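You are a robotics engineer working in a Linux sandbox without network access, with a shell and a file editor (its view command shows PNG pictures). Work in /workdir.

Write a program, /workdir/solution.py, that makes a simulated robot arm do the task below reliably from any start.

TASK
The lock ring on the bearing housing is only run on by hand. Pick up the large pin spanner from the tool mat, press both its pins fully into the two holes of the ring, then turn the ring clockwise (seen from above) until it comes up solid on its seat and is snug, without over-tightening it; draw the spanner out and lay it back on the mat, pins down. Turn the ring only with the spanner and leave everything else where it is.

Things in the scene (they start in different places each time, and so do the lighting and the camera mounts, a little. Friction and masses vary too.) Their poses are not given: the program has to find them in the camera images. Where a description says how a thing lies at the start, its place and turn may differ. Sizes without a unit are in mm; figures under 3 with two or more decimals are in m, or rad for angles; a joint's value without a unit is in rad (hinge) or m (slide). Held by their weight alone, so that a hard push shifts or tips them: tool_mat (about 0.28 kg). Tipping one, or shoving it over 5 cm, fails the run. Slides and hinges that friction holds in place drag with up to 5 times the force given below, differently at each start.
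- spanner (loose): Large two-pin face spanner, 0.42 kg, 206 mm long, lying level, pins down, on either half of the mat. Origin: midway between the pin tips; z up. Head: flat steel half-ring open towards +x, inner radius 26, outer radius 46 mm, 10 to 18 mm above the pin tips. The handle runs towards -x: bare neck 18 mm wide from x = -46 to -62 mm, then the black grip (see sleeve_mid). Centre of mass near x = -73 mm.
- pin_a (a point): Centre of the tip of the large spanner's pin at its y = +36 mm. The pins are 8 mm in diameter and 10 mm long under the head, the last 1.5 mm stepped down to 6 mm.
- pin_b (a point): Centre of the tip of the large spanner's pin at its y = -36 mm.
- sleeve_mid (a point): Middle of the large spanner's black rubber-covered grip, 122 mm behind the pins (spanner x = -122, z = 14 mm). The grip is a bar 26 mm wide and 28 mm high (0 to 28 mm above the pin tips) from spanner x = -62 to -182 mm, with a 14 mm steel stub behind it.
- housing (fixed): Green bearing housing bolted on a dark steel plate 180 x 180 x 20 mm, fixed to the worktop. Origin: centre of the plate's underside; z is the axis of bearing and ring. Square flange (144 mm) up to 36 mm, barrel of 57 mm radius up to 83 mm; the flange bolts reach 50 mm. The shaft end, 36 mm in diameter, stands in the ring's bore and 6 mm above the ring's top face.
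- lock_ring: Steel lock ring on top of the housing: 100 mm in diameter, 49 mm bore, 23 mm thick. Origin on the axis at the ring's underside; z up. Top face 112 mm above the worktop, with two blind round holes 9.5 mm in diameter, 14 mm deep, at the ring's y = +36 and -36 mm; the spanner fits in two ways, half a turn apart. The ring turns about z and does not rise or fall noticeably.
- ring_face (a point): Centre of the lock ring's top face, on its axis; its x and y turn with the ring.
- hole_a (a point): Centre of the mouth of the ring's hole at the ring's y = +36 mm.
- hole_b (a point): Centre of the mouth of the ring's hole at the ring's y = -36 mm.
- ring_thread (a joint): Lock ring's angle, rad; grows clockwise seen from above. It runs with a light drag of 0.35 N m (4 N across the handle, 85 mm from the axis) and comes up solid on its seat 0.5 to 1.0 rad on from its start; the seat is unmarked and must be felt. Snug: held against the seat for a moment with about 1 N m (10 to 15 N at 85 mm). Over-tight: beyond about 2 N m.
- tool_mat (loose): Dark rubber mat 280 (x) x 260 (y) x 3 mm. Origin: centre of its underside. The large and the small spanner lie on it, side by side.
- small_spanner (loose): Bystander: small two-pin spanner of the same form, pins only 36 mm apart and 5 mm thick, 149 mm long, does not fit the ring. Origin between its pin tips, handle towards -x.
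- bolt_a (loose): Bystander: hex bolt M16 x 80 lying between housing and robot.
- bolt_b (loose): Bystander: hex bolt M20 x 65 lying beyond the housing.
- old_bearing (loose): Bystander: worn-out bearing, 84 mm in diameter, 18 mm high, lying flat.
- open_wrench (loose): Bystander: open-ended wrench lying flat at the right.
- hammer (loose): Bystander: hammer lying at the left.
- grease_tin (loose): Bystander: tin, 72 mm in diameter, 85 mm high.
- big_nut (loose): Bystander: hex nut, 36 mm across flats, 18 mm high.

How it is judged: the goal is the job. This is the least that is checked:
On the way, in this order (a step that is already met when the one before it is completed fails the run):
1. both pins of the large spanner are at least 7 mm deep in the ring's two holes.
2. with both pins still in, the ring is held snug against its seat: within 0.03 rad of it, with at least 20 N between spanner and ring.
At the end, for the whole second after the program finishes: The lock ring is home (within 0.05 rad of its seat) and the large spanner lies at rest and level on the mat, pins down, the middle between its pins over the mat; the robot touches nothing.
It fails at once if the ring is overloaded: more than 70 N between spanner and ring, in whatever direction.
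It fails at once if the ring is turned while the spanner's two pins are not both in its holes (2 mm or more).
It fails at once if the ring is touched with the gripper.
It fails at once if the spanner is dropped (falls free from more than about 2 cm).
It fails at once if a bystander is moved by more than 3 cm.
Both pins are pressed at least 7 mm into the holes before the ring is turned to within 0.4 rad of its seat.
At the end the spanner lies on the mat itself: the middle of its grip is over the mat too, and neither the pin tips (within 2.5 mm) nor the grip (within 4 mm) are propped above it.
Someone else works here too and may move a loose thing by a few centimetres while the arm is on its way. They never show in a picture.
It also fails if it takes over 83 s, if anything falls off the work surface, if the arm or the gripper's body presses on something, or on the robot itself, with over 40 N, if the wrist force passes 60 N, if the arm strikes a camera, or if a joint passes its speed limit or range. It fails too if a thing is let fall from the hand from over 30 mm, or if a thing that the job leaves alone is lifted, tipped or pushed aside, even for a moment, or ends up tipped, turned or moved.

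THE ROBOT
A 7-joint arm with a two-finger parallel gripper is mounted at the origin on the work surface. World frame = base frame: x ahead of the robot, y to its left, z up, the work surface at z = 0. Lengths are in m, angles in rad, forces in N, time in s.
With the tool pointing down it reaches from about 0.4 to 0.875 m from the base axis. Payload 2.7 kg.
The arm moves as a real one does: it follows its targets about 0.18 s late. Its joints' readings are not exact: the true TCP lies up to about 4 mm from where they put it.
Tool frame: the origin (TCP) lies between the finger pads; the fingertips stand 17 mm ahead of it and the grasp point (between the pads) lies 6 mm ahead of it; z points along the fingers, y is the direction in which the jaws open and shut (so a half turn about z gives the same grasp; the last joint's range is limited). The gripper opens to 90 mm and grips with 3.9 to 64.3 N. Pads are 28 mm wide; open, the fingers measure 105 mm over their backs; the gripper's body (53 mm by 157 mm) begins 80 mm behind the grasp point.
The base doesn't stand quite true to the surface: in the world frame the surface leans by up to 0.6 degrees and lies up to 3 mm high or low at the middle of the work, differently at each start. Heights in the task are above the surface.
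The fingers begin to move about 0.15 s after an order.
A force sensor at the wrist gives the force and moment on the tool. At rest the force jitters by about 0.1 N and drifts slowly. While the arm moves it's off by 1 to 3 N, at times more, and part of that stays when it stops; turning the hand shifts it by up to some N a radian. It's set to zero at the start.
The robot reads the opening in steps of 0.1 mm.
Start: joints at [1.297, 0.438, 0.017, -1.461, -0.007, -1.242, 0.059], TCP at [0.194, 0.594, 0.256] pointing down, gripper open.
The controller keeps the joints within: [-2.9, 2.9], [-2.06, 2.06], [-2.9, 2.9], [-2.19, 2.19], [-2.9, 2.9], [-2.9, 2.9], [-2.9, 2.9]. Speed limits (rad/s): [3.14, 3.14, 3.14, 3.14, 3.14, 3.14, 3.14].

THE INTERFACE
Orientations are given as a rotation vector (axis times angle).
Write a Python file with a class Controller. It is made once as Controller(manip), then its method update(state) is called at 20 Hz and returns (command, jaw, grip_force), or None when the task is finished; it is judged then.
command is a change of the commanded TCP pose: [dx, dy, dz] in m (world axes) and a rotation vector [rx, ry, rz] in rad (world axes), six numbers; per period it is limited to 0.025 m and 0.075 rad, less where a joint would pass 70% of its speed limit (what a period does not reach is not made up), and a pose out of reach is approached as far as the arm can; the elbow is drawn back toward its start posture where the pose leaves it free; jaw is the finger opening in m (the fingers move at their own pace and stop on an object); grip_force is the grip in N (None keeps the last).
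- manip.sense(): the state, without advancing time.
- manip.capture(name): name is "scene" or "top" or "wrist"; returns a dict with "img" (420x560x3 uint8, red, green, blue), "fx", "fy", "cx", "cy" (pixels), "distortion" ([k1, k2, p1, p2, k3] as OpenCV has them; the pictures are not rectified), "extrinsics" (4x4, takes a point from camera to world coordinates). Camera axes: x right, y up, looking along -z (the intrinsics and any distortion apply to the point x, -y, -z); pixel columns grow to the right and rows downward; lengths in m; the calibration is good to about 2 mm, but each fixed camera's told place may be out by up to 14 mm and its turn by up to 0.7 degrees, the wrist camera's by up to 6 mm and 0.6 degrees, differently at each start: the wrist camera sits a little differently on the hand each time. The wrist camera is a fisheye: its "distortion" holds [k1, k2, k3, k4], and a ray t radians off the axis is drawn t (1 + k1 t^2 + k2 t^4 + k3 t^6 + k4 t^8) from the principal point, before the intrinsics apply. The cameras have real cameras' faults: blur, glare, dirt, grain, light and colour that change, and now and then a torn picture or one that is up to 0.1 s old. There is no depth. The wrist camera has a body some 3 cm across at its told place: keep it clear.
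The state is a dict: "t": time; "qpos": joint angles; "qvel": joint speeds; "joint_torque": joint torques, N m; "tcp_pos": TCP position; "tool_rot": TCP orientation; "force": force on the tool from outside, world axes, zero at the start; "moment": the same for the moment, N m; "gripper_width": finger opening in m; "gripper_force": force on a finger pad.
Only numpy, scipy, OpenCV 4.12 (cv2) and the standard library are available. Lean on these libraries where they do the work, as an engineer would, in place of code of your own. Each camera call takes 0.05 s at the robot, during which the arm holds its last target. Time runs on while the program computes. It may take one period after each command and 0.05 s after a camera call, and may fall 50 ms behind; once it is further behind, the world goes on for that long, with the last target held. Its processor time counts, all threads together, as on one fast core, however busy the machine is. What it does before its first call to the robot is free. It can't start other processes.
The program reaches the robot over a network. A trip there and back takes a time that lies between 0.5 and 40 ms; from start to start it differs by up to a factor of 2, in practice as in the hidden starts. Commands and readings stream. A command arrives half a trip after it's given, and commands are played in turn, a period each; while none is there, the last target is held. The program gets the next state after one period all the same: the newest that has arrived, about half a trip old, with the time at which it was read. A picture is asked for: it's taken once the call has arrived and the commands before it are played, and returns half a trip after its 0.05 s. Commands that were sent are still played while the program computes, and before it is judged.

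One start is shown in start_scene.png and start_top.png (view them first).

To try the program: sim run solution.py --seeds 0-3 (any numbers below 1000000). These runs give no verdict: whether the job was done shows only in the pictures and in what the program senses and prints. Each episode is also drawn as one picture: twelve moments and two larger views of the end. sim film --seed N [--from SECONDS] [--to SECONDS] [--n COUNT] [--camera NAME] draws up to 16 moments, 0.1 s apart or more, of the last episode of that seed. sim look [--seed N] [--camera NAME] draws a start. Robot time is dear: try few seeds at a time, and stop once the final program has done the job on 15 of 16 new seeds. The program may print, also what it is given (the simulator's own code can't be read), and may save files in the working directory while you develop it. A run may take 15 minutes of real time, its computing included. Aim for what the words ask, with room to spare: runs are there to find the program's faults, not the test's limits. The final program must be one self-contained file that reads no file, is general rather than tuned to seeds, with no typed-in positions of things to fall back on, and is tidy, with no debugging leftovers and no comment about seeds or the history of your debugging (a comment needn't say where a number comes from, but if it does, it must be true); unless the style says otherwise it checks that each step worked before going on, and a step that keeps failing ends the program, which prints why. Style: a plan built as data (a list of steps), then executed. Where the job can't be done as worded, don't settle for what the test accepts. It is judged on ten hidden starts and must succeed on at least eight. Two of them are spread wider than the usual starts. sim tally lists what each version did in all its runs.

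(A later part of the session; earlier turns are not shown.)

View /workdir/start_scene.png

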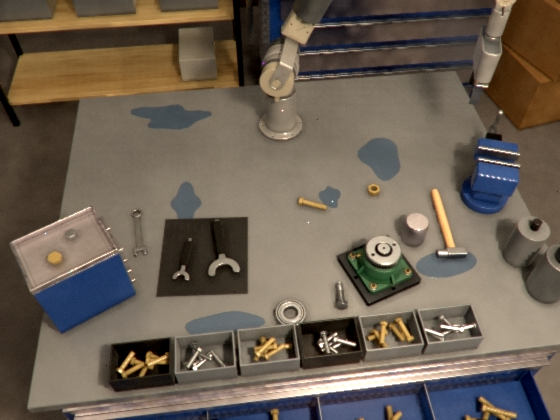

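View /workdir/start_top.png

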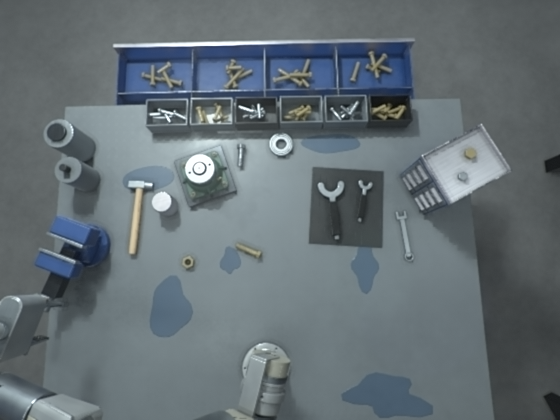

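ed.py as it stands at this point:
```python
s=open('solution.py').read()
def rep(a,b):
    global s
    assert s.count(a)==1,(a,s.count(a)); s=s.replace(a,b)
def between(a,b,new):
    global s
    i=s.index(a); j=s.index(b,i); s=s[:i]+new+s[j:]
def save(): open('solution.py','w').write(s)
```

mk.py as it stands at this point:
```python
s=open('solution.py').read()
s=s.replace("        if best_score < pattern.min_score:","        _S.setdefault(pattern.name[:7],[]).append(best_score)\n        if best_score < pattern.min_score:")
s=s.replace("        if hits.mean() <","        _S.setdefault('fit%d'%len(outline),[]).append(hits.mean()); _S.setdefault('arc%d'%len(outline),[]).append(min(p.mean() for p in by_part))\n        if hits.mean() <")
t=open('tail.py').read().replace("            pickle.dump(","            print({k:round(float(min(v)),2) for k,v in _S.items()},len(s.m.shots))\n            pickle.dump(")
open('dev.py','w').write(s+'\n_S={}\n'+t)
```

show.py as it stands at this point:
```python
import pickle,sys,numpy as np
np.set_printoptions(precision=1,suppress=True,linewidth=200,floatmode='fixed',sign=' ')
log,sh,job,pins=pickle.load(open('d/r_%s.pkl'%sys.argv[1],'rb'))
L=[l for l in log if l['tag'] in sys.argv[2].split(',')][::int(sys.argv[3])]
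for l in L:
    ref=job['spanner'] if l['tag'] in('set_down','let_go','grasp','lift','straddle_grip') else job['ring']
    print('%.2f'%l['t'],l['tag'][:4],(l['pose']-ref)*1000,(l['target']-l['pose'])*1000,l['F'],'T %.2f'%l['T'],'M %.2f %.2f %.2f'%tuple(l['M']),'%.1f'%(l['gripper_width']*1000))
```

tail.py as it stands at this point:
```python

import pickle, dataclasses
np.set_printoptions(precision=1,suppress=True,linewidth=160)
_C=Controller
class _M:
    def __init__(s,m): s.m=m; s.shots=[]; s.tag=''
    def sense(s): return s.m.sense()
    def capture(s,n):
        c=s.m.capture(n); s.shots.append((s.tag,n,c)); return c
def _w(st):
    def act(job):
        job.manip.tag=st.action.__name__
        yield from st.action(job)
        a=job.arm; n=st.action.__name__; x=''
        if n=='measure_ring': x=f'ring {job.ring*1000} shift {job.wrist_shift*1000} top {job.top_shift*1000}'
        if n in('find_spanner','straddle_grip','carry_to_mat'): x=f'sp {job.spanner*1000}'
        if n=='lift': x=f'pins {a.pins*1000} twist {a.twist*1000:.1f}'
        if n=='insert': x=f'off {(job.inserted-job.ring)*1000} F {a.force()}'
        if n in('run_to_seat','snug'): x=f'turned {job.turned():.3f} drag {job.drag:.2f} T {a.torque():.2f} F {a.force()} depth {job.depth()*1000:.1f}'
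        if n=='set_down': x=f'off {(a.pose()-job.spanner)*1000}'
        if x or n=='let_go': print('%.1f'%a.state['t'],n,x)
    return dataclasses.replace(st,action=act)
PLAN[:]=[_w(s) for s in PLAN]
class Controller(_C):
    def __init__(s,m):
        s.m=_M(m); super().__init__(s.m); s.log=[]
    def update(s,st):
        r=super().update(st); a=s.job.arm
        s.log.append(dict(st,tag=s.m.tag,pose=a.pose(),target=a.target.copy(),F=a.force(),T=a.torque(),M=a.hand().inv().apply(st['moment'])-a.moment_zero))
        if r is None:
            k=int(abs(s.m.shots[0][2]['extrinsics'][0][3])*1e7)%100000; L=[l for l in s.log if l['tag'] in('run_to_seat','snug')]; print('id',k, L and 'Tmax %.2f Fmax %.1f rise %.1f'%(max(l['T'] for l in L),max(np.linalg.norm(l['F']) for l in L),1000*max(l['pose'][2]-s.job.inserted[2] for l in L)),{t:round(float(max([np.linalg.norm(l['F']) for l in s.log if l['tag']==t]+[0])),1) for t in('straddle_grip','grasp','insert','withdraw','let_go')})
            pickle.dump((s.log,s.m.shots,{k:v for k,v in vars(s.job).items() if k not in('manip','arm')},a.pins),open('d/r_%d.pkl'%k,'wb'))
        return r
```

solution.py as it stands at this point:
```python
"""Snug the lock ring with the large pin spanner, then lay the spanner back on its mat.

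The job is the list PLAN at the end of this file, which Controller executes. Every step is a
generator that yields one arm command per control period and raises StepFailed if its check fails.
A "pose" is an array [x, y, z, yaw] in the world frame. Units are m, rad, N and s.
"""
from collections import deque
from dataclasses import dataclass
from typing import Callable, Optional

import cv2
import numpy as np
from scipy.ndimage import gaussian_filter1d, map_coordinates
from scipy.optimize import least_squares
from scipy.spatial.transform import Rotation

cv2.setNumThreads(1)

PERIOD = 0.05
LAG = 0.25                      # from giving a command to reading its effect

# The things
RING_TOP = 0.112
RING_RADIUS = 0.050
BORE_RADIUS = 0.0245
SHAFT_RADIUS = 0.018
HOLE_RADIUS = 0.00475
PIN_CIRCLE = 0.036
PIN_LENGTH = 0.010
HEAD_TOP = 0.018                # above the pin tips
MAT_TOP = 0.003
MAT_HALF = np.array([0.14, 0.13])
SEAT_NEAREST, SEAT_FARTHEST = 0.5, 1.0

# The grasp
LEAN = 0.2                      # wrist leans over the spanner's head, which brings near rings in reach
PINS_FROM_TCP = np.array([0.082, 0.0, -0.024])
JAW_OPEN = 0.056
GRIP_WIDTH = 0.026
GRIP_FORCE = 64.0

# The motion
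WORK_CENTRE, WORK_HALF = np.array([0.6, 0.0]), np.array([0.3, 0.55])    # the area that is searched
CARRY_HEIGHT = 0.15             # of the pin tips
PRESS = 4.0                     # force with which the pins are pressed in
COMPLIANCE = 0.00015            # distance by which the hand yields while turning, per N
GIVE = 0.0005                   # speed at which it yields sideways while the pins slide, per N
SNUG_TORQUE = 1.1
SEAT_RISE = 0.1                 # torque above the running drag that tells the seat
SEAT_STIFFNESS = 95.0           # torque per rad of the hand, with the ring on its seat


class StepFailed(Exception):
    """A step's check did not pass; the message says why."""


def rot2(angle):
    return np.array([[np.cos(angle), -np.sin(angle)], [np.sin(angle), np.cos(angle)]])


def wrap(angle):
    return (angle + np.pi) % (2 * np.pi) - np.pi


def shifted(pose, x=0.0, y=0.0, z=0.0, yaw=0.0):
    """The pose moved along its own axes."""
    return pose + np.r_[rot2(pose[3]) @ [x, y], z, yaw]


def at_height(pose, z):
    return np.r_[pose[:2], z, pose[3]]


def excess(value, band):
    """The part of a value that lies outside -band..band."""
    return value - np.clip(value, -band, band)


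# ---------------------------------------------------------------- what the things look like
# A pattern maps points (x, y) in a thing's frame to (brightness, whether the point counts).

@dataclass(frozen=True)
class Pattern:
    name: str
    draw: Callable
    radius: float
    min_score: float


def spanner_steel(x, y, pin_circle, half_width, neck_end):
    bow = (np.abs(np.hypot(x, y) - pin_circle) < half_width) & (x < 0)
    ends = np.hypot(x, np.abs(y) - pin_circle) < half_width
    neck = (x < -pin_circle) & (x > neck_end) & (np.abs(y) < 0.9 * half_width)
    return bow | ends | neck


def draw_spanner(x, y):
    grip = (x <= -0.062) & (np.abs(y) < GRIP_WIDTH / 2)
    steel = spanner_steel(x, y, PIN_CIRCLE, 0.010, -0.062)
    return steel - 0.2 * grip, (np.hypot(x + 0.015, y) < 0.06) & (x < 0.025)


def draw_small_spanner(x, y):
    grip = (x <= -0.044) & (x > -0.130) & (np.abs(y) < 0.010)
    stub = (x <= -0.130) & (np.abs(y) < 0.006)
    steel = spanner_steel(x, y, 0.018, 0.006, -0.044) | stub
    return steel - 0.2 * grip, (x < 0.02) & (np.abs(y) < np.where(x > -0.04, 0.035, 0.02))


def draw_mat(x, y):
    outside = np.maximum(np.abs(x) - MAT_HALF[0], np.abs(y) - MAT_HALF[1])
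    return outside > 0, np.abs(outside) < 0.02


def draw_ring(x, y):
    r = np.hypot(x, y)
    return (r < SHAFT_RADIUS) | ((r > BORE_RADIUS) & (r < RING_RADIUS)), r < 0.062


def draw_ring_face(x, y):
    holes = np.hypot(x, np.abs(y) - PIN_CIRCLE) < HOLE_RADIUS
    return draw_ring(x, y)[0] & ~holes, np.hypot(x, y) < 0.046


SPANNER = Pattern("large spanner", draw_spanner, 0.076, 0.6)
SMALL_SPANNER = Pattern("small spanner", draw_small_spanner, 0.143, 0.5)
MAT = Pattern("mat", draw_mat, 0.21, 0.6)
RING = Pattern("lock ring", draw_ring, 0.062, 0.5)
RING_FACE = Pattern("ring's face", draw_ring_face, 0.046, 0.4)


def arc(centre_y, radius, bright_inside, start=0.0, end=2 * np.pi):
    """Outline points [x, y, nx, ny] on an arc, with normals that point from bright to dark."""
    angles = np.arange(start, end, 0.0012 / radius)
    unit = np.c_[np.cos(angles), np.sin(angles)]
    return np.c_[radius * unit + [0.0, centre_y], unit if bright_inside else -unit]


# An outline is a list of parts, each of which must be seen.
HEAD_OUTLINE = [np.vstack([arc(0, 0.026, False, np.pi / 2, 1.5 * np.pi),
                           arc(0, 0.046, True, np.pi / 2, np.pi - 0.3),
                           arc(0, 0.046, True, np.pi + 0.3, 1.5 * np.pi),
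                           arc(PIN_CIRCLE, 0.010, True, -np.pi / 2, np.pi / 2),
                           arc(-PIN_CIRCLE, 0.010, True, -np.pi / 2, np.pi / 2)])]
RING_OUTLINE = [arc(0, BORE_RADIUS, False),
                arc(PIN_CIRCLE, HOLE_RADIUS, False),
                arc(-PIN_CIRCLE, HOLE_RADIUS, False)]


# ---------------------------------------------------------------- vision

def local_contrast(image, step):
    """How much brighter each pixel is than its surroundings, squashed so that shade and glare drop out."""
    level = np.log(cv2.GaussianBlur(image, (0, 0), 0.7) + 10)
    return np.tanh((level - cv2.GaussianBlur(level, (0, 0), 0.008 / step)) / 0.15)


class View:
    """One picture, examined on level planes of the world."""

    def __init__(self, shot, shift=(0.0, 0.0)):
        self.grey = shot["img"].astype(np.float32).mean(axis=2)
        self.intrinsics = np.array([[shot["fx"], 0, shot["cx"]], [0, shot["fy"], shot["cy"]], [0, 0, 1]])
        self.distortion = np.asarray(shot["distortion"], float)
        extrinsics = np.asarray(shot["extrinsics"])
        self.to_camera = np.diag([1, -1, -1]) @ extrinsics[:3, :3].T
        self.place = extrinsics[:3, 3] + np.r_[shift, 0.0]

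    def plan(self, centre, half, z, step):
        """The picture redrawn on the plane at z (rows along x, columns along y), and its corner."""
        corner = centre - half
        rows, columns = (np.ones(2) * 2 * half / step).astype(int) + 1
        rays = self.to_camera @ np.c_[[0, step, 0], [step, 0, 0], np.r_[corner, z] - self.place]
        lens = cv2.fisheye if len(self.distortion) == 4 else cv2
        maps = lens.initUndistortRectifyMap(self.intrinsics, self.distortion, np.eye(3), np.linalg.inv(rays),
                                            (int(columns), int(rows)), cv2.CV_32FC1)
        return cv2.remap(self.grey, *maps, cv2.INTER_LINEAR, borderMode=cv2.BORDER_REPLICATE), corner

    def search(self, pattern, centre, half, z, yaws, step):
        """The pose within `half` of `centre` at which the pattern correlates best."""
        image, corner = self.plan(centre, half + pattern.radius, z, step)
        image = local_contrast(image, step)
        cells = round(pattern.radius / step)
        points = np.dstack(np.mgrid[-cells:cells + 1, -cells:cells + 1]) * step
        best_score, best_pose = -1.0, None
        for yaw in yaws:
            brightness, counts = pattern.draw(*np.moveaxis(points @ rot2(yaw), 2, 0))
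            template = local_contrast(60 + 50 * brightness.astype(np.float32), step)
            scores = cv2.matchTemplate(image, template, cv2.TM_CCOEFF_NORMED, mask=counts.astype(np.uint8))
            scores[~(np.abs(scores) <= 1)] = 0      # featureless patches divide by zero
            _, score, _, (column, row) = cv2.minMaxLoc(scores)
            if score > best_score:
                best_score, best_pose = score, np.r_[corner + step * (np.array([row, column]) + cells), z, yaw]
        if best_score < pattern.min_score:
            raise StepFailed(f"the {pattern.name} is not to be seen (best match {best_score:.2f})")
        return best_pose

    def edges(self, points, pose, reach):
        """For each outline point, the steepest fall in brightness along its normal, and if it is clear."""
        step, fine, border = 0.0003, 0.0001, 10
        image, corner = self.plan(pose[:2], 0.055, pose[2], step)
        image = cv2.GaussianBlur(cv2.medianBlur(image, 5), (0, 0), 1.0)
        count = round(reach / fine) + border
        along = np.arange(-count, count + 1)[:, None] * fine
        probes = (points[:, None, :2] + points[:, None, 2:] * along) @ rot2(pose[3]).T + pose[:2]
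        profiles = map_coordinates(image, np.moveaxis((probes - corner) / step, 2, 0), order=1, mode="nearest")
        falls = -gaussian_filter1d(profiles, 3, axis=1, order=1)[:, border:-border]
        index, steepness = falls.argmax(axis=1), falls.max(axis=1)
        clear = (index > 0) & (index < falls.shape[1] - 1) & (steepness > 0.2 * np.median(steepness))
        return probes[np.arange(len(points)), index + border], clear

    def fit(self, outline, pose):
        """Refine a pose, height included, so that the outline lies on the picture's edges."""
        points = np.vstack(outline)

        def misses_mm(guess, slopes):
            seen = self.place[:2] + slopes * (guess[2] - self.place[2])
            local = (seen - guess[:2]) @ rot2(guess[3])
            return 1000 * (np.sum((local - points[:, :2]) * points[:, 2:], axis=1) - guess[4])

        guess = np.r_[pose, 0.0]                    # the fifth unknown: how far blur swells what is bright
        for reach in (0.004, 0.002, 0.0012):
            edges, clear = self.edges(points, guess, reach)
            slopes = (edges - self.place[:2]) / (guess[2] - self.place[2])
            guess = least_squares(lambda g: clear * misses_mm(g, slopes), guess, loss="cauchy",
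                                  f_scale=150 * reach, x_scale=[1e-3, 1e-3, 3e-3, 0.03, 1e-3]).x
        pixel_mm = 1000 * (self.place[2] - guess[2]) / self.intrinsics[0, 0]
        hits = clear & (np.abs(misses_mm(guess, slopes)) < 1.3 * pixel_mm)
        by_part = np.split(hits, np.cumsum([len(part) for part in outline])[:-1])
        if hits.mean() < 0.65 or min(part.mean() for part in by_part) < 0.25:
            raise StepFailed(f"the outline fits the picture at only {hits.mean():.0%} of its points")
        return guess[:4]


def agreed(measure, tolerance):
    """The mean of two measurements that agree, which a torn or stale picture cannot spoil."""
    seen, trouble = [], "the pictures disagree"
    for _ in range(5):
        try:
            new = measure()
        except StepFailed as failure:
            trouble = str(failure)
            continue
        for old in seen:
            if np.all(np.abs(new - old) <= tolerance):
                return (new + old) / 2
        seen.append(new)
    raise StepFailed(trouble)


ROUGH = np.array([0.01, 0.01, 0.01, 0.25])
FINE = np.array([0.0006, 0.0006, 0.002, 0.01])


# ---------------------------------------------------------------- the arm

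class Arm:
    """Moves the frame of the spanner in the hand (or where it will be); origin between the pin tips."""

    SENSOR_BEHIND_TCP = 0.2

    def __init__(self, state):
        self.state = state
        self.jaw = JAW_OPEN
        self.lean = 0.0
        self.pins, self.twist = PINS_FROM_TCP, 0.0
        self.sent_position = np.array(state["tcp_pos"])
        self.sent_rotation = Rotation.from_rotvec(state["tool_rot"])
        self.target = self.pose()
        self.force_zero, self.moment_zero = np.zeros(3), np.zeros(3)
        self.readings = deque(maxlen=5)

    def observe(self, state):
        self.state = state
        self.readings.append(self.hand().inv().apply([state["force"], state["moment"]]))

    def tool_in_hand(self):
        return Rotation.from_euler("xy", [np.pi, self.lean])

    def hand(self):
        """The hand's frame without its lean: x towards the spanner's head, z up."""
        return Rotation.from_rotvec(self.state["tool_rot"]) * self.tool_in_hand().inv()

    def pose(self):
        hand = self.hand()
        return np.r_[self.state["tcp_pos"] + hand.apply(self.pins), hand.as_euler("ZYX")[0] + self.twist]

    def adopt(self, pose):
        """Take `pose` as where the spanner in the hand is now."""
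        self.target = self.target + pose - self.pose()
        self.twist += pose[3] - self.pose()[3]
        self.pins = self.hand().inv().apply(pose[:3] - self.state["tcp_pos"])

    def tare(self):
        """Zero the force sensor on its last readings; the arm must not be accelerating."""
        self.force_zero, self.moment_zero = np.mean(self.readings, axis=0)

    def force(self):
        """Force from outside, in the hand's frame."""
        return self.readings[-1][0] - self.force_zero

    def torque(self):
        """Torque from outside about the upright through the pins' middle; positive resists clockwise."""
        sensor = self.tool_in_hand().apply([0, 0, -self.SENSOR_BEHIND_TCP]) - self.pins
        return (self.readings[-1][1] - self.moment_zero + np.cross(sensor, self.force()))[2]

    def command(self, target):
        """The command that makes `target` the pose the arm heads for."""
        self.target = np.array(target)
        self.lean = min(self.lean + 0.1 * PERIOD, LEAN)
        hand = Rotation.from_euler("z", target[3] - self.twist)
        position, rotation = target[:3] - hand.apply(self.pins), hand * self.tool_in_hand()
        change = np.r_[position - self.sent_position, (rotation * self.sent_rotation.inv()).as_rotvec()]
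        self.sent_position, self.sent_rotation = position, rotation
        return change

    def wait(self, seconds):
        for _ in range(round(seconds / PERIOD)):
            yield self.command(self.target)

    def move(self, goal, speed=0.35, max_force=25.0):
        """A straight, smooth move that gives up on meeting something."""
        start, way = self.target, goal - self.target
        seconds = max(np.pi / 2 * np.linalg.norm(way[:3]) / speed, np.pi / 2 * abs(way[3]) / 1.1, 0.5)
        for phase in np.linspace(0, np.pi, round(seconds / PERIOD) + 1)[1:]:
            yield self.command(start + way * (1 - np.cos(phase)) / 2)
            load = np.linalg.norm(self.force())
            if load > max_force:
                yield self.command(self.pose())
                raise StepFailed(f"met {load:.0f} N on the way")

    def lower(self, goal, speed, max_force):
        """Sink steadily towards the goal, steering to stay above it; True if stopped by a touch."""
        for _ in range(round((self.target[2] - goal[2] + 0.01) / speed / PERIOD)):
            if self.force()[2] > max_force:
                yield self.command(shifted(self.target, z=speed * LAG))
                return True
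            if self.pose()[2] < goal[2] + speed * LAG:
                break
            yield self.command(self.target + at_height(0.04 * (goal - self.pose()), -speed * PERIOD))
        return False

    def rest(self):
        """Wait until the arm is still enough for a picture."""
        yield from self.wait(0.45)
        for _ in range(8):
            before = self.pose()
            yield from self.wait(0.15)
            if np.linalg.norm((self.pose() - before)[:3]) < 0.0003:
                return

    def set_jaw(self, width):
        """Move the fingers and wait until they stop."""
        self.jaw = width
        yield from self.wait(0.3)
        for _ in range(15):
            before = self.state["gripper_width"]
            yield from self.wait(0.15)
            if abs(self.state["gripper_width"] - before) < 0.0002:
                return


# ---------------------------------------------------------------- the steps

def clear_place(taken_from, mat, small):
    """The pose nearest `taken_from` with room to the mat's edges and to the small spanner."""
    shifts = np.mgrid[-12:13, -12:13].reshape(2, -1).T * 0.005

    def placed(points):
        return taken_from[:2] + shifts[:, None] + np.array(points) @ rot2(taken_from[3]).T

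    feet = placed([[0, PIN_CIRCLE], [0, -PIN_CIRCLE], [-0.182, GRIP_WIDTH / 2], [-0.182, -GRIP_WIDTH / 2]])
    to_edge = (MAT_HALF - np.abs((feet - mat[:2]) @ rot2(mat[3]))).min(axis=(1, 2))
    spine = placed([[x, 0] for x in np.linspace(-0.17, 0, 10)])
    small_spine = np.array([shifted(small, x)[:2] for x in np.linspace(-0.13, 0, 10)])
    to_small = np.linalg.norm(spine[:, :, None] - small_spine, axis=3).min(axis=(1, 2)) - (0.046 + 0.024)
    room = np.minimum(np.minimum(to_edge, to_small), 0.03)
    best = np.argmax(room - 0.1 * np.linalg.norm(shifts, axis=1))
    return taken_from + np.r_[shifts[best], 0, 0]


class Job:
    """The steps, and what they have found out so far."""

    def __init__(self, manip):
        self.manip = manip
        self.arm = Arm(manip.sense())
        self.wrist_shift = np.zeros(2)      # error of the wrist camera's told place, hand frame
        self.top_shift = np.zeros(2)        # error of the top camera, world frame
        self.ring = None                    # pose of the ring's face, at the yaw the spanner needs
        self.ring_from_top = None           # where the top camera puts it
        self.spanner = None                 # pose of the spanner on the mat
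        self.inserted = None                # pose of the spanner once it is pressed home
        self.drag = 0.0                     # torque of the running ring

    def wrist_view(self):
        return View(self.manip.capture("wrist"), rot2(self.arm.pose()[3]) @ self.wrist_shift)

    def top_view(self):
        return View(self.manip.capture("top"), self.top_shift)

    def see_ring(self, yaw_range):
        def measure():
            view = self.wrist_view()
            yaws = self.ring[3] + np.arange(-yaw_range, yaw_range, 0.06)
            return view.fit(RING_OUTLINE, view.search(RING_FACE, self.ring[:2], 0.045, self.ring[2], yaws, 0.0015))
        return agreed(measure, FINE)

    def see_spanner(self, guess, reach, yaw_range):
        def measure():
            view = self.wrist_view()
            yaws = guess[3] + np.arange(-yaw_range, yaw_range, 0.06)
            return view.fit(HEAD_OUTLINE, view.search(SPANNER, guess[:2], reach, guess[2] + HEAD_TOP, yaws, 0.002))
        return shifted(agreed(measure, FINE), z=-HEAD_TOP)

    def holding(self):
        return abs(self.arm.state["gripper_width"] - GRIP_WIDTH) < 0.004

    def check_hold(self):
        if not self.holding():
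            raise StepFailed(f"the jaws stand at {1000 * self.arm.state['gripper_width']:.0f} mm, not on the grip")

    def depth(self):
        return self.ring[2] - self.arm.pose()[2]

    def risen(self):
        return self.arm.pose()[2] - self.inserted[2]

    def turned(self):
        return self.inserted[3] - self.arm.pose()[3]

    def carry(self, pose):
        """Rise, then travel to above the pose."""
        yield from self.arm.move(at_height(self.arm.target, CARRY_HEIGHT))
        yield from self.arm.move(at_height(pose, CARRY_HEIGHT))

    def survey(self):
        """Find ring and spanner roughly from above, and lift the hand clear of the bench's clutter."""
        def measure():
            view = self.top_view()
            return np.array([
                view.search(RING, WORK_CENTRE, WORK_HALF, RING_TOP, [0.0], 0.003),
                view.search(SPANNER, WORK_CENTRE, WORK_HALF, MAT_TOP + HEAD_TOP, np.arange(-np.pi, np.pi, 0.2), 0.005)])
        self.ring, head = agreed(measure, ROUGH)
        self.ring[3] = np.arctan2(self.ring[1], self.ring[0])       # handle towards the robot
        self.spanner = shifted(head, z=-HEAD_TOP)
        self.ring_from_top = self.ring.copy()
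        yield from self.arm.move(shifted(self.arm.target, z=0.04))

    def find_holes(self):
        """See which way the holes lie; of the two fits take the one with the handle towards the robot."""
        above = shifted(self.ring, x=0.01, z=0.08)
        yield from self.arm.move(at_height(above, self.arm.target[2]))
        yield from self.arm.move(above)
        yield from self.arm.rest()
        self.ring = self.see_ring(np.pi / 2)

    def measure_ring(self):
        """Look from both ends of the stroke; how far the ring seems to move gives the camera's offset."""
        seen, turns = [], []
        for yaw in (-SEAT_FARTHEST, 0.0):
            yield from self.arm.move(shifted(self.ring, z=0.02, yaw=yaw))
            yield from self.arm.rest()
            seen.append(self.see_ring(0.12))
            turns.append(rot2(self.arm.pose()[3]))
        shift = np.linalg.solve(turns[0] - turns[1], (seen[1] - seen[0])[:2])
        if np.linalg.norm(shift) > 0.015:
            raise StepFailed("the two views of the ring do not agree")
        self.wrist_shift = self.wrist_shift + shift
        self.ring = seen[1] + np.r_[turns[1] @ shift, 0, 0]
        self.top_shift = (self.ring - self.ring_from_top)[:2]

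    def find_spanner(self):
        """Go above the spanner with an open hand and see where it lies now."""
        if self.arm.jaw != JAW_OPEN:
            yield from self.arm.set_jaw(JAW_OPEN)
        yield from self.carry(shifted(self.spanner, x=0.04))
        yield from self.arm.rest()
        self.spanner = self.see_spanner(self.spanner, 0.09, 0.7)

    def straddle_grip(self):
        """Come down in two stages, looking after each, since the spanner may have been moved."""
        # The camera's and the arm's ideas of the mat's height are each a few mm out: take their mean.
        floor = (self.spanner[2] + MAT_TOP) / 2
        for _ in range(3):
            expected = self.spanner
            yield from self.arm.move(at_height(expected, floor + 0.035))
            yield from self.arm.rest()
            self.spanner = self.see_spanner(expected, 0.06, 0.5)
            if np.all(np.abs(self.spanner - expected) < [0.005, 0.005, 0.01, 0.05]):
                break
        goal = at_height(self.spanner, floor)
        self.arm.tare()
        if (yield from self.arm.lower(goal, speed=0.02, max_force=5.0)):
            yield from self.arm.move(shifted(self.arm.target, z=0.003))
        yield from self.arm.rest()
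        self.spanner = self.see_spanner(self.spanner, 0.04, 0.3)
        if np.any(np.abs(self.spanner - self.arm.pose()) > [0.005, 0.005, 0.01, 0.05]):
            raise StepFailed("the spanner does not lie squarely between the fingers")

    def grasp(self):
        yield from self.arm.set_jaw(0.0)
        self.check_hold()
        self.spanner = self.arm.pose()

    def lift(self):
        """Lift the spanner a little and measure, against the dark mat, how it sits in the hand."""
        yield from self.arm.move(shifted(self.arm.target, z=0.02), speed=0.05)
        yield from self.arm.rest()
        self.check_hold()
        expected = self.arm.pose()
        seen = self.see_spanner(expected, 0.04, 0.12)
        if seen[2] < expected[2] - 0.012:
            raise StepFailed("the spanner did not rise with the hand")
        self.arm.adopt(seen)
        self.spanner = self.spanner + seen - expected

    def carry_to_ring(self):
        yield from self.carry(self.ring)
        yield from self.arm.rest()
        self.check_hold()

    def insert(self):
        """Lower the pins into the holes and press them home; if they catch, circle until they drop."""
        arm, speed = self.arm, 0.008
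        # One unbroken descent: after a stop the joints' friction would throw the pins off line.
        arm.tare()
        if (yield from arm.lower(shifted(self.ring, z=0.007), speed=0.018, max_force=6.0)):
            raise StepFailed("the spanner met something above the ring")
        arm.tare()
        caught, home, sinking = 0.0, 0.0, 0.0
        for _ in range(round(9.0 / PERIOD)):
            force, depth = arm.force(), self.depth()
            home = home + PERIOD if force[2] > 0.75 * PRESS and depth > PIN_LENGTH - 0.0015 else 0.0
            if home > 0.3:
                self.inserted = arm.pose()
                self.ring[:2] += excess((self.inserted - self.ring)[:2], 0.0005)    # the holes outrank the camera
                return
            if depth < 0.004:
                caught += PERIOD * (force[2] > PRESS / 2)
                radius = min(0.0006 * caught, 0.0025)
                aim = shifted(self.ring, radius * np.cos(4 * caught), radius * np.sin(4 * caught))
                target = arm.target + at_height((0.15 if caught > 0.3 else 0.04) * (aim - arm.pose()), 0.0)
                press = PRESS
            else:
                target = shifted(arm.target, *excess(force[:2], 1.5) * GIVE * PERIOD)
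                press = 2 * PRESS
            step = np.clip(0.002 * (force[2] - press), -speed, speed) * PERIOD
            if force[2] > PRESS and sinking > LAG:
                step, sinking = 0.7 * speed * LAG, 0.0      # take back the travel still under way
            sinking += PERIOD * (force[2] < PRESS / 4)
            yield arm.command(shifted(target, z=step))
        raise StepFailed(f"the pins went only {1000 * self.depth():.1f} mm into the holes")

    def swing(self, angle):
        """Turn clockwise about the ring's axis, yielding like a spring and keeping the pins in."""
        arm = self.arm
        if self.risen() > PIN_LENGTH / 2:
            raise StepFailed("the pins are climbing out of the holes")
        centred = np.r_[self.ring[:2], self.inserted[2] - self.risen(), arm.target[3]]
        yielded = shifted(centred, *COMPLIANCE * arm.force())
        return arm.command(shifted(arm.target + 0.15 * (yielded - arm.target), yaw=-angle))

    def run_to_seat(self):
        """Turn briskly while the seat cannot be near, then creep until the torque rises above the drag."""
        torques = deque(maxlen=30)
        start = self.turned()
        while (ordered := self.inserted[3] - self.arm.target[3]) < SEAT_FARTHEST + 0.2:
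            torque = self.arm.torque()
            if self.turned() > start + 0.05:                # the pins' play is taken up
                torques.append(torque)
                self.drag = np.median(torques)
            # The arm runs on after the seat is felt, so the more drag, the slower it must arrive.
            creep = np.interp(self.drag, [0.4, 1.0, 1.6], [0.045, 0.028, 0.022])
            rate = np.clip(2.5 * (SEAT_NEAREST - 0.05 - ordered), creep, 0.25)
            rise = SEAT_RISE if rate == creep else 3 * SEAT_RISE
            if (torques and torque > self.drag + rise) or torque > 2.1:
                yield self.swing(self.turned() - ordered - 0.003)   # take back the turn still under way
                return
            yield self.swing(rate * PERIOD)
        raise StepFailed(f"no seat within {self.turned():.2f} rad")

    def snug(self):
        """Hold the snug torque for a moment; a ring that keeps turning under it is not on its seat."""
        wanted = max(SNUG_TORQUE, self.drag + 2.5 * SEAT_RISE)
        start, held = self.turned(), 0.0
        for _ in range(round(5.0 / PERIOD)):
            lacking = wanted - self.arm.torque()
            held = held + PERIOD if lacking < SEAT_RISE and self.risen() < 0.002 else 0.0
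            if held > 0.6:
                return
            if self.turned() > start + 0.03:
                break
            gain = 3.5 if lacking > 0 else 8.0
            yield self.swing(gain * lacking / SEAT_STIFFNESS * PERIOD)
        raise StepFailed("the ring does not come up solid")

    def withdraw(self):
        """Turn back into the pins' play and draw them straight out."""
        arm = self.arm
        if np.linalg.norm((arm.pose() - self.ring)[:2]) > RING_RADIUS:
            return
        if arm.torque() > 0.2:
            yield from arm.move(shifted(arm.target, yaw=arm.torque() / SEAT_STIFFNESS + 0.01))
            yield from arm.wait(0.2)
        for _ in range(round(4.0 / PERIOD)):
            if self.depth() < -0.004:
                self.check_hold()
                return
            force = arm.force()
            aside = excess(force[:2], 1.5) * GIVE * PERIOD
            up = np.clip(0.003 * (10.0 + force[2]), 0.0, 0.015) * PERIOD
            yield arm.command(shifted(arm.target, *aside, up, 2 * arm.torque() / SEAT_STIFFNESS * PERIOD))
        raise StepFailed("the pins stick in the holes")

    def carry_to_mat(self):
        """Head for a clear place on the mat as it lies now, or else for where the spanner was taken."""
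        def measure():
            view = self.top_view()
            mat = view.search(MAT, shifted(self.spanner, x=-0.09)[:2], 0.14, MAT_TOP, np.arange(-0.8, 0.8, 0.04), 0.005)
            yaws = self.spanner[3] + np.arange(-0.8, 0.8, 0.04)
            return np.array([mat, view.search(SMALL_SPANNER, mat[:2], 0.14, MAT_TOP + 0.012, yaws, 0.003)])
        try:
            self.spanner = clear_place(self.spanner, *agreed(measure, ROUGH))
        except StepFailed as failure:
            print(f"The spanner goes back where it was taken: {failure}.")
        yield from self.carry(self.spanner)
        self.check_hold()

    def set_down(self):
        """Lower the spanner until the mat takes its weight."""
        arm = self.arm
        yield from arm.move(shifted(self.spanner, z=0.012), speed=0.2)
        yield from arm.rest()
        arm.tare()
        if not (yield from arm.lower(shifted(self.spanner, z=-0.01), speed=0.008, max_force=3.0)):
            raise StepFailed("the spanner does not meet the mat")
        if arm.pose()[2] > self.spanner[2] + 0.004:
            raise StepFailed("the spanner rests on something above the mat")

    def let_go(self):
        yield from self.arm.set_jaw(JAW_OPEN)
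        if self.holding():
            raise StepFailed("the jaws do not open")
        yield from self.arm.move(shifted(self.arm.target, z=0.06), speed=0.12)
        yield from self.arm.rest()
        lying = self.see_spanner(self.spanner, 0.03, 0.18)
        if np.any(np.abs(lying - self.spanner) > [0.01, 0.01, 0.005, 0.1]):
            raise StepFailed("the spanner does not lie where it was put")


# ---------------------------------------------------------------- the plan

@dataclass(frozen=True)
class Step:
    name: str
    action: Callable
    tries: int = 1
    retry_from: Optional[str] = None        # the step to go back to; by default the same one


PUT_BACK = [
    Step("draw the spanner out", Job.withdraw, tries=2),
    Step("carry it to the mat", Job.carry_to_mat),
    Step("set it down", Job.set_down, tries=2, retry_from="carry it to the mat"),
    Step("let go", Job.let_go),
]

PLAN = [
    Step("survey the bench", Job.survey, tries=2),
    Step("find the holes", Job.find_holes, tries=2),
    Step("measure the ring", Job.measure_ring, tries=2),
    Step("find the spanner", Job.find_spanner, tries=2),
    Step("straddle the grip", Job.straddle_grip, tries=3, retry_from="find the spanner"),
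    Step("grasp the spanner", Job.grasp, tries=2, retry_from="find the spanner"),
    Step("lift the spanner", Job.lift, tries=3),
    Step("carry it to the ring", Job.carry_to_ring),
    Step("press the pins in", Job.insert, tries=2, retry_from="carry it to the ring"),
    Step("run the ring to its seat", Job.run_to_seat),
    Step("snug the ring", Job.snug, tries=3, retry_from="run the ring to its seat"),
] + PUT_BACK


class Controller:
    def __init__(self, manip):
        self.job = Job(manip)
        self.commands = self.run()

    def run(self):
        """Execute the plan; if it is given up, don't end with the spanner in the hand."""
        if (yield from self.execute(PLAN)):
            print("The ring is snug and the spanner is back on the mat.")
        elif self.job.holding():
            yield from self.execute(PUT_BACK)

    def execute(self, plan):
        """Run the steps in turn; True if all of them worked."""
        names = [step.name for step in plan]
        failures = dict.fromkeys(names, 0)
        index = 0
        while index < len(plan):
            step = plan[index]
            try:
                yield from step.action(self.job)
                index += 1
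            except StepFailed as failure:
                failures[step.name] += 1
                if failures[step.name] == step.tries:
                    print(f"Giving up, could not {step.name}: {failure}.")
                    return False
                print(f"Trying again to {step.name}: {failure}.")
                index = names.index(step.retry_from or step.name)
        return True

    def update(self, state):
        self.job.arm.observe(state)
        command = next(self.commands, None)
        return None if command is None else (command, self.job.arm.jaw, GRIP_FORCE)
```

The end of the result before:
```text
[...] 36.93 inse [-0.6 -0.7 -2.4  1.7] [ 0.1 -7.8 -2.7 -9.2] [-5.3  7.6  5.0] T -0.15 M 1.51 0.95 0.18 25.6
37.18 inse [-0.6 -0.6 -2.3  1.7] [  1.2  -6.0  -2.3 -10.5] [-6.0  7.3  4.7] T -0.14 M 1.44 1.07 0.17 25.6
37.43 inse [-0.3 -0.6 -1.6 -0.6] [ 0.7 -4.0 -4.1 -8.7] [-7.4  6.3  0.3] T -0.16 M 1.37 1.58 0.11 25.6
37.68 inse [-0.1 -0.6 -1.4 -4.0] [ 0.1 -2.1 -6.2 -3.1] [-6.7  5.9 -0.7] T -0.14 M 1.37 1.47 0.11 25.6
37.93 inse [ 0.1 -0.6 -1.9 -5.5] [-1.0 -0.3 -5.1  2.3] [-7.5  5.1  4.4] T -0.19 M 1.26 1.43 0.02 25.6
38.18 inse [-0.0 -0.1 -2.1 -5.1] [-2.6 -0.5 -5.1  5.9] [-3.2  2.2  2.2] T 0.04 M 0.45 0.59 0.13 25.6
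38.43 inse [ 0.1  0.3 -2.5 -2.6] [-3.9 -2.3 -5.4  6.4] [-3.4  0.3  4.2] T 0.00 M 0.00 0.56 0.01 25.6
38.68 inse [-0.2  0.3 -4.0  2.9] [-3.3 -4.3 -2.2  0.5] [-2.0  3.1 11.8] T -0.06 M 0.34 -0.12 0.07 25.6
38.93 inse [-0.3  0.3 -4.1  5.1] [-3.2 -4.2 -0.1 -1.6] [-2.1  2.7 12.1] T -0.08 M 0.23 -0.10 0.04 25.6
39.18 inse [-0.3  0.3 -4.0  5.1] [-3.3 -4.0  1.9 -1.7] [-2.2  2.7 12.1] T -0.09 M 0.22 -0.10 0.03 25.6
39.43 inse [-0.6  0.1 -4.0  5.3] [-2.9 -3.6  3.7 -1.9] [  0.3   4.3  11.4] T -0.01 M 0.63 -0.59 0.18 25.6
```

```bash
cd /workdir; cat > e6.py <<'E'
from ed import *
between("    def carry_to_ring(","    def swing(",'''    def carry_to_ring(self):
        yield from self.carry(self.ring)
        self.check_hold()

    def insert(self):
        """Lower the pins into the holes and press them home; each new try aims a little differently."""
        arm = self.arm
        aim = shifted(self.ring, *next(self.aims))
        yield from arm.move(shifted(aim, z=0.03), speed=0.08)
        yield from arm.wait(0.4)
        # One unbroken descent: after a stop the joints' friction would throw the pins off line.
        arm.tare()
        if (yield from arm.lower(shifted(aim, z=0.007), speed=0.018, max_force=6.0)):
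            raise StepFailed("the spanner met something above the ring")
        arm.tare()
        beyond_home = shifted(aim, z=-PIN_LENGTH - 0.006)
        touched = yield from arm.lower(beyond_home, speed=0.008, max_force=PRESS)
        if PIN_LENGTH / 2 < self.depth() < HOME_DEPTH:      # in the holes, but rubbing
            touched = yield from arm.lower(beyond_home, speed=0.005, max_force=2.5 * PRESS)
        if not touched:
            raise StepFailed("the spanner did not meet the ring")
        if self.depth() < HOME_DEPTH:
            raise StepFailed(f"the pins went only {1000 * self.depth():.1f} mm into the holes")
        yield from arm.wait(0.3)
        self.inserted = arm.pose()
        self.ring = aim

''')
rep("GIVE = 0.0005 ","GIVE = 0.0005 ")
rep("PRESS = 4.0 ","""AIMS = [(0.0, 0.0), (0.001, 0.0), (-0.001, 0.0), (0.0, 0.001), (0.0, -0.001)]     # about the holes as seen
HOME_DEPTH = PIN_LENGTH - 0.0015
PRESS = 4.0 """)
rep("speed at which it yields sideways while the pins slide, per N","speed at which it yields sideways while drawing out, per N")
rep("        self.inserted = None ","        self.aims = iter(AIMS)\n        self.inserted = None ")
rep('Job.insert, tries=2, retry_from="carry it to the ring")','Job.insert, tries=len(AIMS))')
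rep("""            yield self.command(self.target + at_height(0.04 * (goal - self.pose()), -speed * PERIOD))
""","""            steer = 0.06 * np.clip(goal - self.pose(), -0.0005, 0.0005)
            yield self.command(self.target + at_height(steer, -speed * PERIOD))
""")
rep("""            yield from self.arm.move(shifted(self.ring, z=0.02, yaw=yaw))
""","""            # At working height the ring appears where the spanner's head will, so camera errors cancel.
            yield from self.arm.move(shifted(self.ring, z=-PIN_LENGTH, yaw=yaw))
""")
save()
E
python3 e6.py; python3 mk.py
python3 - <<'E'
s=open('/workdir/dev.py').read()
s=s.replace("        if x or n==","""        if n=='lift': job.ring=shifted(job.ring,.0003,-.0014)
        if x or n==""")
open('/workdir/inj.py','w').write(s)
E
sim run inj.py --seeds 1,4 | grep -v drawn; python3 show.py 34995 insert 4 | tail -65
```

```text
seed 1: ran (63.41 s, 1.22 s of it while the program computed)
  peaks (forces smoothed over 0.04 s; joint_speed as a share of its limit): {'wrist_N': 12.36, 'joint_speed': 0.29}
  printed:
    10.5 measure_ring ring [476.9  93.6 110.7 614. ] shift [ 1.6 -3.4] top [ 10.9 -20.4]
    14.3 find_spanner sp [ 660.6 -218.8   -0.9  -32.3]
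    19.4 straddle_grip sp [ 661.1 -218.8   -0.6  -29.3]
    21.7 lift pins [ 82.5  -0.2 -25.1] twist 3.8
    Trying again to press the pins in: the pins went only 2.7 mm into the holes.
    Trying again to press the pins in: the pins went only 2.7 mm into the holes.
    36.9 insert off [ -0.    0.4 -10.7   0.7] F [ 1.4  6.9 11. ]
    49.0 run_to_seat turned 0.874 drag 0.37 T 0.66 F [ 0.5  5.1 -0.9] depth 9.9
    50.4 snug turned 0.878 drag 0.37 T 1.15 F [-8.9 -0.9  8.7] depth 10.9
    55.2 carry_to_mat sp [ 666.2 -218.8   -0.6  -27.4]
    59.5 set_down off [-0.2  0.1  0.   0. ]
    61.8 let_go 
    The ring is snug and the spanner is back on the mat.
    id 34995 Tmax 1.23 Fmax 16.1 rise 0.9 {'straddle_grip': 2.1, 'grasp': 4.1, 'insert': 13.2, 'withdraw': 13.0, 'let_go': 10.0}
    {'lock ri': 0.82, 'large s': 0.84, "ring's ": 0.86, 'fit3': 0.92, 'arc3': 0.89, 'fit1': 0.99, 'arc1': 0.99, 'mat': 0.86, 'small s': 0.85} 20
seed 4: ran (65.25 s, 1.42 s of it while the program computed)
  peaks (forces smoothed over 0.04 s; joint_speed as a share of its limit): {'wrist_N': 12.05, 'joint_speed': 0.38}
  printed:
    12.4 measure_ring ring [ 557.9  267.3  106.3 -140.6] shift [-0.9  0.4] top [7.9 0.3]
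    15.8 find_spanner sp [ 670.9 -191.5   -4.6   98.4]
    20.3 straddle_grip sp [ 672.  -191.6   -3.5   97.7]
    22.6 lift pins [ 82.1  -0.3 -27.8] twist 1.8
    Trying again to press the pins in: the pins went only 2.8 mm into the holes.
    Trying again to press the pins in: the pins went only 2.9 mm into the holes.
    Trying again to press the pins in: the pins went only 2.9 mm into the holes.
    42.4 insert off [  0.2   0.5 -11.    0.1] F [-1.1 -0.8  8.4]
    51.2 run_to_seat turned 0.726 drag 0.39 T 0.65 F [-3.5 -0.7  2. ] depth 10.3
    52.2 snug turned 0.728 drag 0.39 T 1.22 F [-2.6 -8.8  5.2] depth 10.8
    57.4 carry_to_mat sp [ 672.  -191.6   -3.5   99.4]
    61.4 set_down off [ 0.8 -0.2  0.  -0. ]
    63.7 let_go 
    The ring is snug and the spanner is back on the mat.
    id 29068 Tmax 1.22 Fmax 10.3 rise 1.2 {'straddle_grip': 1.9, 'grasp': 2.2, 'insert': 9.6, 'withdraw': 12.9, 'let_go': 7.4}
    {'lock ri': 0.82, 'large s': 0.82, "ring's ": 0.86, 'fit3': 0.93, 'arc3': 0.91, 'fit1': 0.9, 'arc1': 0.9, 'mat': 0.84, 'small s': 0.81} 20
2 run
24.12 inse [ 10.3 -15.1  41.7 -34.5] [-9.4 15.7 -2.7 34.5] [ 0.4  0.6 -4.1] T -0.04 M 0.09 -0.13 -0.01 25.6
24.32 inse [  2.1   0.9  40.7   0.1] [-1.2 -0.3 -6.0 -0.1] [ 0.3 -0.1 -4.2] T -0.00 M 0.05 -0.10 -0.00 25.6
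24.52 inse [  2.1   2.7  39.9   4.3] [-1.3 -2.1 -9.7 -4.3] [ 0.6  0.0 -4.3] T -0.00 M 0.02 -0.09 -0.00 25.6
24.73 inse [  1.8   0.5  34.6   2.8] [-1.0  0.1 -4.6 -2.8] [ 0.7  0.2 -4.4] T -0.01 M 0.01 -0.11 0.00 25.6
24.93 inse [  0.8   0.6  31.4   1.0] [ 0.0 -0.0 -1.4 -1.0] [ 0.5  0.1 -4.4] T -0.00 M 0.01 -0.12 -0.00 25.6
25.12 inse [-0.4  0.5 30.2  0.4] [ 1.3  0.1 -2.9 -0.5] [ 0.1 -0.0  0.1] T 0.00 M -0.01 -0.00 0.00 25.6
25.32 inse [-0.4  0.5 28.4  0.1] [ 1.4  0.1 -4.7 -0.2] [ 0.1 -0.1  0.3] T 0.01 M -0.00 0.00 0.00 25.6
25.52 inse [ 0.7  0.8 25.5 -0.1] [ 0.4 -0.3 -5.4 -0.1] [-0.1  0.0 -0.0] T 0.01 M -0.00 0.00 0.01 25.6
25.73 inse [ 2.0  1.1 22.6 -0.1] [-1.0 -0.7 -6.1  0.0] [ 0.0 -0.1  0.0] T 0.01 M 0.00 0.00 0.00 25.6
25.93 inse [ 3.4  1.4 19.9 -0.1] [-2.5 -1.1 -7.0  0.1] [ 0.2  0.1  0.1] T -0.00 M -0.01 0.01 0.00 25.6
26.12 inse [ 2.1  1.0 15.6 -0.1] [-1.3 -0.8 -6.3  0.1] [-0.1  0.1 -0.2] T -0.01 M 0.01 0.02 -0.00 25.6
26.32 inse [ 1.3  0.7 11.6 -0.1] [-0.7 -0.5 -5.9  0.1] [ 0.2 -0.0  0.1] T -0.00 M -0.00 0.01 -0.00 25.6
26.52 inse [ 1.0  0.6  7.9 -0.1] [-0.4 -0.4 -3.8  0.0] [-0.3 -0.1 -0.1] T -0.01 M -0.00 -0.01 -0.01 25.6
26.73 inse [ 0.8  0.6  5.7 -0.0] [-0.3 -0.4 -3.2  0.0] [-0.2  0.0  0.2] T -0.00 M -0.01 -0.01 -0.00 25.6
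26.93 inse [ 0.8  0.6  4.1 -0.0] [-0.3 -0.4 -3.2  0.0] [-0.1  0.0  0.4] T -0.01 M -0.01 -0.00 -0.00 25.6
27.12 inse [ 0.8  0.6  2.5 -0.0] [-0.2 -0.4 -3.2  0.0] [-0.3 -0.1  0.2] T 0.00 M -0.00 -0.00 -0.00 25.6
27.32 inse [ 0.8  0.6  0.8 -0.0] [-0.2 -0.4 -3.1  0.0] [-0.1 -0.0  0.0] T -0.00 M -0.01 0.00 -0.00 25.6
27.52 inse [ 0.8  0.6 -0.8 -0.0] [-0.2 -0.4 -3.1  0.0] [-0.3 -0.0  0.1] T 0.00 M -0.00 -0.00 0.00 25.6
27.73 inse [ 0.9  0.5 -2.2  0.1] [-0.3 -0.4 -3.3 -0.1] [-0.6  0.3  2.8] T 0.01 M 0.13 -0.02 0.02 25.6
27.93 inse [ 1.3  0.6 -3.1  0.1] [-0.6 -0.3  3.8 -0.1] [-0.5  0.4  7.5] T 0.02 M 0.26 -0.25 0.04 25.6
28.12 inse [ 0.4  0.6 -2.9  0.4] [ 0.7  0.2 18.2 -0.4] [ 2.0 -0.4  6.0] T 0.02 M 0.02 -0.60 0.00 25.6
28.32 inse [-2.8 -0.1  6.8 -0.2] [  4.4   1.2  21.3   0.2] [-0.5 -0.4 -0.3] T 0.01 M 0.00 0.03 -0.00 25.6
28.52 inse [  1.1   0.9  24.5   0.1] [ 0.6  0.2  5.5 -0.1] [-0.0 -0.4  0.8] T 0.02 M -0.03 -0.01 0.00 25.6
28.73 inse [ 1.7  1.5 30.5 -0.1] [-0.1 -0.3 -0.5  0.1] [-0.3  0.2  0.0] T -0.01 M -0.00 0.00 0.00 25.6
28.93 inse [ 1.6  1.5 31.0 -0.1] [-0.0 -0.4 -2.8  0.1] [ 0.0  0.0 -0.1] T 0.00 M -0.00 -0.00 0.00 25.6
29.12 inse [ 1.6  1.4 31.2 -0.2] [ 0.0 -0.4 -6.6  0.2] [ 0.2  0.1 -0.2] T -0.00 M 0.00 0.00 0.00 25.6
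29.32 inse [ 3.6  1.9 30.9 -0.1] [-2.1 -0.9 -9.9  0.2] [-0.5  0.0  0.2] T -0.00 M 0.00 0.01 -0.00 25.6
29.52 inse [  4.1   2.0  25.9   0.1] [-2.7 -1.1 -8.5 -0.0] [ 0.0  0.1  0.0] T -0.00 M 0.00 0.00 0.00 25.6
29.73 inse [  2.3   1.4  20.2   0.0] [-0.9 -0.6 -6.4  0.1] [ 0.1  0.1  0.2] T -0.01 M 0.00 -0.00 -0.00 25.6
29.93 inse [  1.8   1.2  16.1   0.1] [-0.5 -0.5 -5.9  0.0] [-0.0 -0.1  0.3] T 0.01 M 0.00 -0.01 0.01 25.6
30.12 inse [  1.5   1.1  12.4   0.1] [-0.3 -0.4 -5.8  0.0] [ 0.1  0.1  0.3] T -0.00 M 0.00 -0.01 0.00 25.6
30.32 inse [ 1.5  1.1  8.8  0.1] [-0.2 -0.4 -3.8 -0.0] [ 0.1  0.0 -0.3] T -0.00 M 0.00 -0.01 -0.00 25.6
30.52 inse [ 1.5  1.1  6.6  0.0] [-0.2 -0.4 -3.2 -0.0] [ 0.2 -0.0 -0.2] T -0.00 M -0.00 -0.01 -0.00 25.6
30.73 inse [ 1.6  1.1  5.0  0.0] [-0.2 -0.4 -3.2 -0.0] [ 0.1  0.1 -0.1] T 0.00 M 0.01 -0.00 0.01 25.6
30.93 inse [ 1.6  1.1  3.4  0.0] [-0.2 -0.4 -3.2  0.0] [ 0.2 -0.2 -0.2] T 0.01 M -0.00 0.00 0.00 25.6
31.12 inse [ 1.6  1.1  1.7  0.0] [-0.2 -0.4 -3.1  0.0] [ 0.1 -0.2 -0.2] T 0.01 M -0.00 -0.00 0.00 25.6
31.32 inse [ 1.6  1.1  0.1  0.0] [-0.2 -0.4 -3.1  0.0] [-0.1  0.0 -0.1] T 0.00 M -0.00 0.01 0.00 25.6
31.52 inse [ 1.5  1.2 -1.5  0.1] [-0.1 -0.4 -3.1 -0.0] [-0.1  0.1 -0.1] T 0.01 M 0.03 0.03 0.01 25.6
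31.73 inse [ 1.6  1.1 -2.7  0.2] [-0.2 -0.3 -0.2 -0.2] [-2.3  0.8  6.0] T 0.06 M 0.38 0.18 0.09 25.6
31.93 inse [ 1.6  1.1 -3.0 -0.0] [-0.6 -0.5 10.4  0.0] [-2.2  1.0  7.7] T 0.04 M 0.43 0.09 0.08 25.6
32.12 inse [-2.0  0.5 -0.8 -0.0] [ 2.3 -0.4 23.6  0.0] [ 0.8 -0.5 -2.9] T 0.05 M -0.05 -0.47 0.03 25.6
32.33 inse [-1.0  0.4 16.6 -1.3] [ 1.0 -0.4 13.4  1.3] [-0.0  0.2 -0.0] T -0.01 M -0.01 -0.01 0.00 25.6
32.52 inse [ 0.2  0.8 29.1 -1.3] [-0.2 -0.8  0.9  1.3] [-0.0 -0.1  0.3] T 0.01 M 0.00 0.01 0.00 25.6
32.73 inse [-0.1  0.7 30.7 -1.2] [ 0.1 -0.7 -0.7  1.2] [-0.2 -0.0 -0.1] T -0.00 M -0.00 0.01 -0.00 25.6
32.92 inse [-0.0  0.7 30.9 -1.1] [ 0.0 -0.9 -4.5  1.2] [ 0.1 -0.1  0.1] T 0.00 M 0.00 -0.01 -0.00 25.6
33.12 inse [ 0.1  0.6 30.9 -1.1] [-0.1 -0.8 -8.1  1.4] [-0.9  0.4 -0.1] T -0.02 M 0.04 0.10 -0.01 25.6
33.33 inse [ 3.4  1.3 29.4 -0.4] [ -3.5  -1.6 -10.2   0.8] [ 0.3 -0.3  0.6] T 0.01 M -0.01 -0.04 0.00 25.6
33.52 inse [ 1.1  0.4 22.8 -0.2] [-1.3 -0.9 -7.2  0.6] [-0.2  0.5 -0.0] T -0.02 M 0.01 0.01 0.00 25.6
33.73 inse [  0.3   0.0  18.1   0.1] [-0.6 -0.5 -6.1  0.3] [ 0.2  0.0  0.0] T 0.00 M 0.00 -0.01 0.00 25.6
33.92 inse [ 0.0 -0.3 14.2  0.3] [-0.4 -0.2 -5.8  0.1] [-0.0  0.1  0.1] T -0.00 M -0.00 -0.01 0.00 25.6
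34.12 inse [-0.0 -0.3 10.6  0.7] [-0.3 -0.0 -4.8 -0.4] [ 0.1 -0.0 -0.1] T -0.00 M 0.01 0.00 -0.00 25.6
34.33 inse [-0.2 -0.1  7.5  1.8] [-0.2 -0.3 -3.3 -1.6] [-0.1  0.0  0.1] T -0.00 M -0.00 0.00 -0.00 25.6
34.52 inse [-0.0 -0.2  5.8  1.7] [-0.3 -0.1 -3.2 -1.7] [ 0.1  0.1  0.1] T -0.00 M -0.00 -0.01 -0.00 25.6
34.73 inse [ 0.0 -0.3  4.2  1.7] [-0.3  0.0 -3.2 -1.8] [-0.0  0.0  0.1] T -0.01 M 0.00 -0.01 -0.01 25.6
34.92 inse [ 0.0 -0.3  2.6  2.0] [-0.4  0.1 -3.2 -2.2] [ 0.1 -0.0 -0.0] T -0.00 M -0.00 -0.00 -0.01 25.6
35.12 inse [ 0.0 -0.3  1.0  2.2] [-0.4  0.2 -3.2 -2.6] [ 0.1 -0.0  0.2] T 0.01 M -0.02 -0.00 0.01 25.6
35.33 inse [-0.1  0.1 -0.7  0.4] [-0.2 -0.3 -3.1 -0.8] [ 0.1  0.0  0.1] T -0.00 M -0.00 0.00 -0.00 25.6
35.52 inse [-0.0  0.2 -2.1 -0.1] [-0.3 -0.4 -3.3 -0.3] [-0.3  0.2  2.4] T 0.00 M 0.11 -0.01 0.01 25.6
35.73 inse [-0.1  0.6 -3.9 -0.3] [-0.2 -0.9 -3.1 -0.1] [ 0.5  1.3  0.3] T -0.00 M 0.25 -0.15 0.05 25.6
35.92 inse [-0.1  0.6 -5.5 -0.1] [-0.2 -1.0 -3.1 -0.3] [ 0.8  1.7  0.6] T -0.00 M 0.29 -0.17 0.07 25.6
36.12 inse [-0.1  0.6 -7.1  0.1] [-0.2 -1.1 -3.1 -0.5] [ 0.7  1.6  0.5] T 0.01 M 0.32 -0.19 0.07 25.6
36.33 inse [-0.0  0.5 -8.7 -0.9] [-0.2 -1.1 -3.1  0.5] [ 1.5  3.6  0.9] T 0.00 M 0.75 -0.37 0.16 25.6
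36.52 inse [ -0.0   0.5 -10.2  -0.0] [-0.2 -1.2 -3.2 -0.3] [ 2.0  4.4  0.9] T -0.02 M 0.92 -0.45 0.17 25.6
36.73 inse [ -0.0   0.4 -10.7   0.5] [-0.2 -1.1 -0.7 -0.8] [  0.9   6.8  11.3] T -0.15 M 1.58 -0.15 0.14 25.6
```

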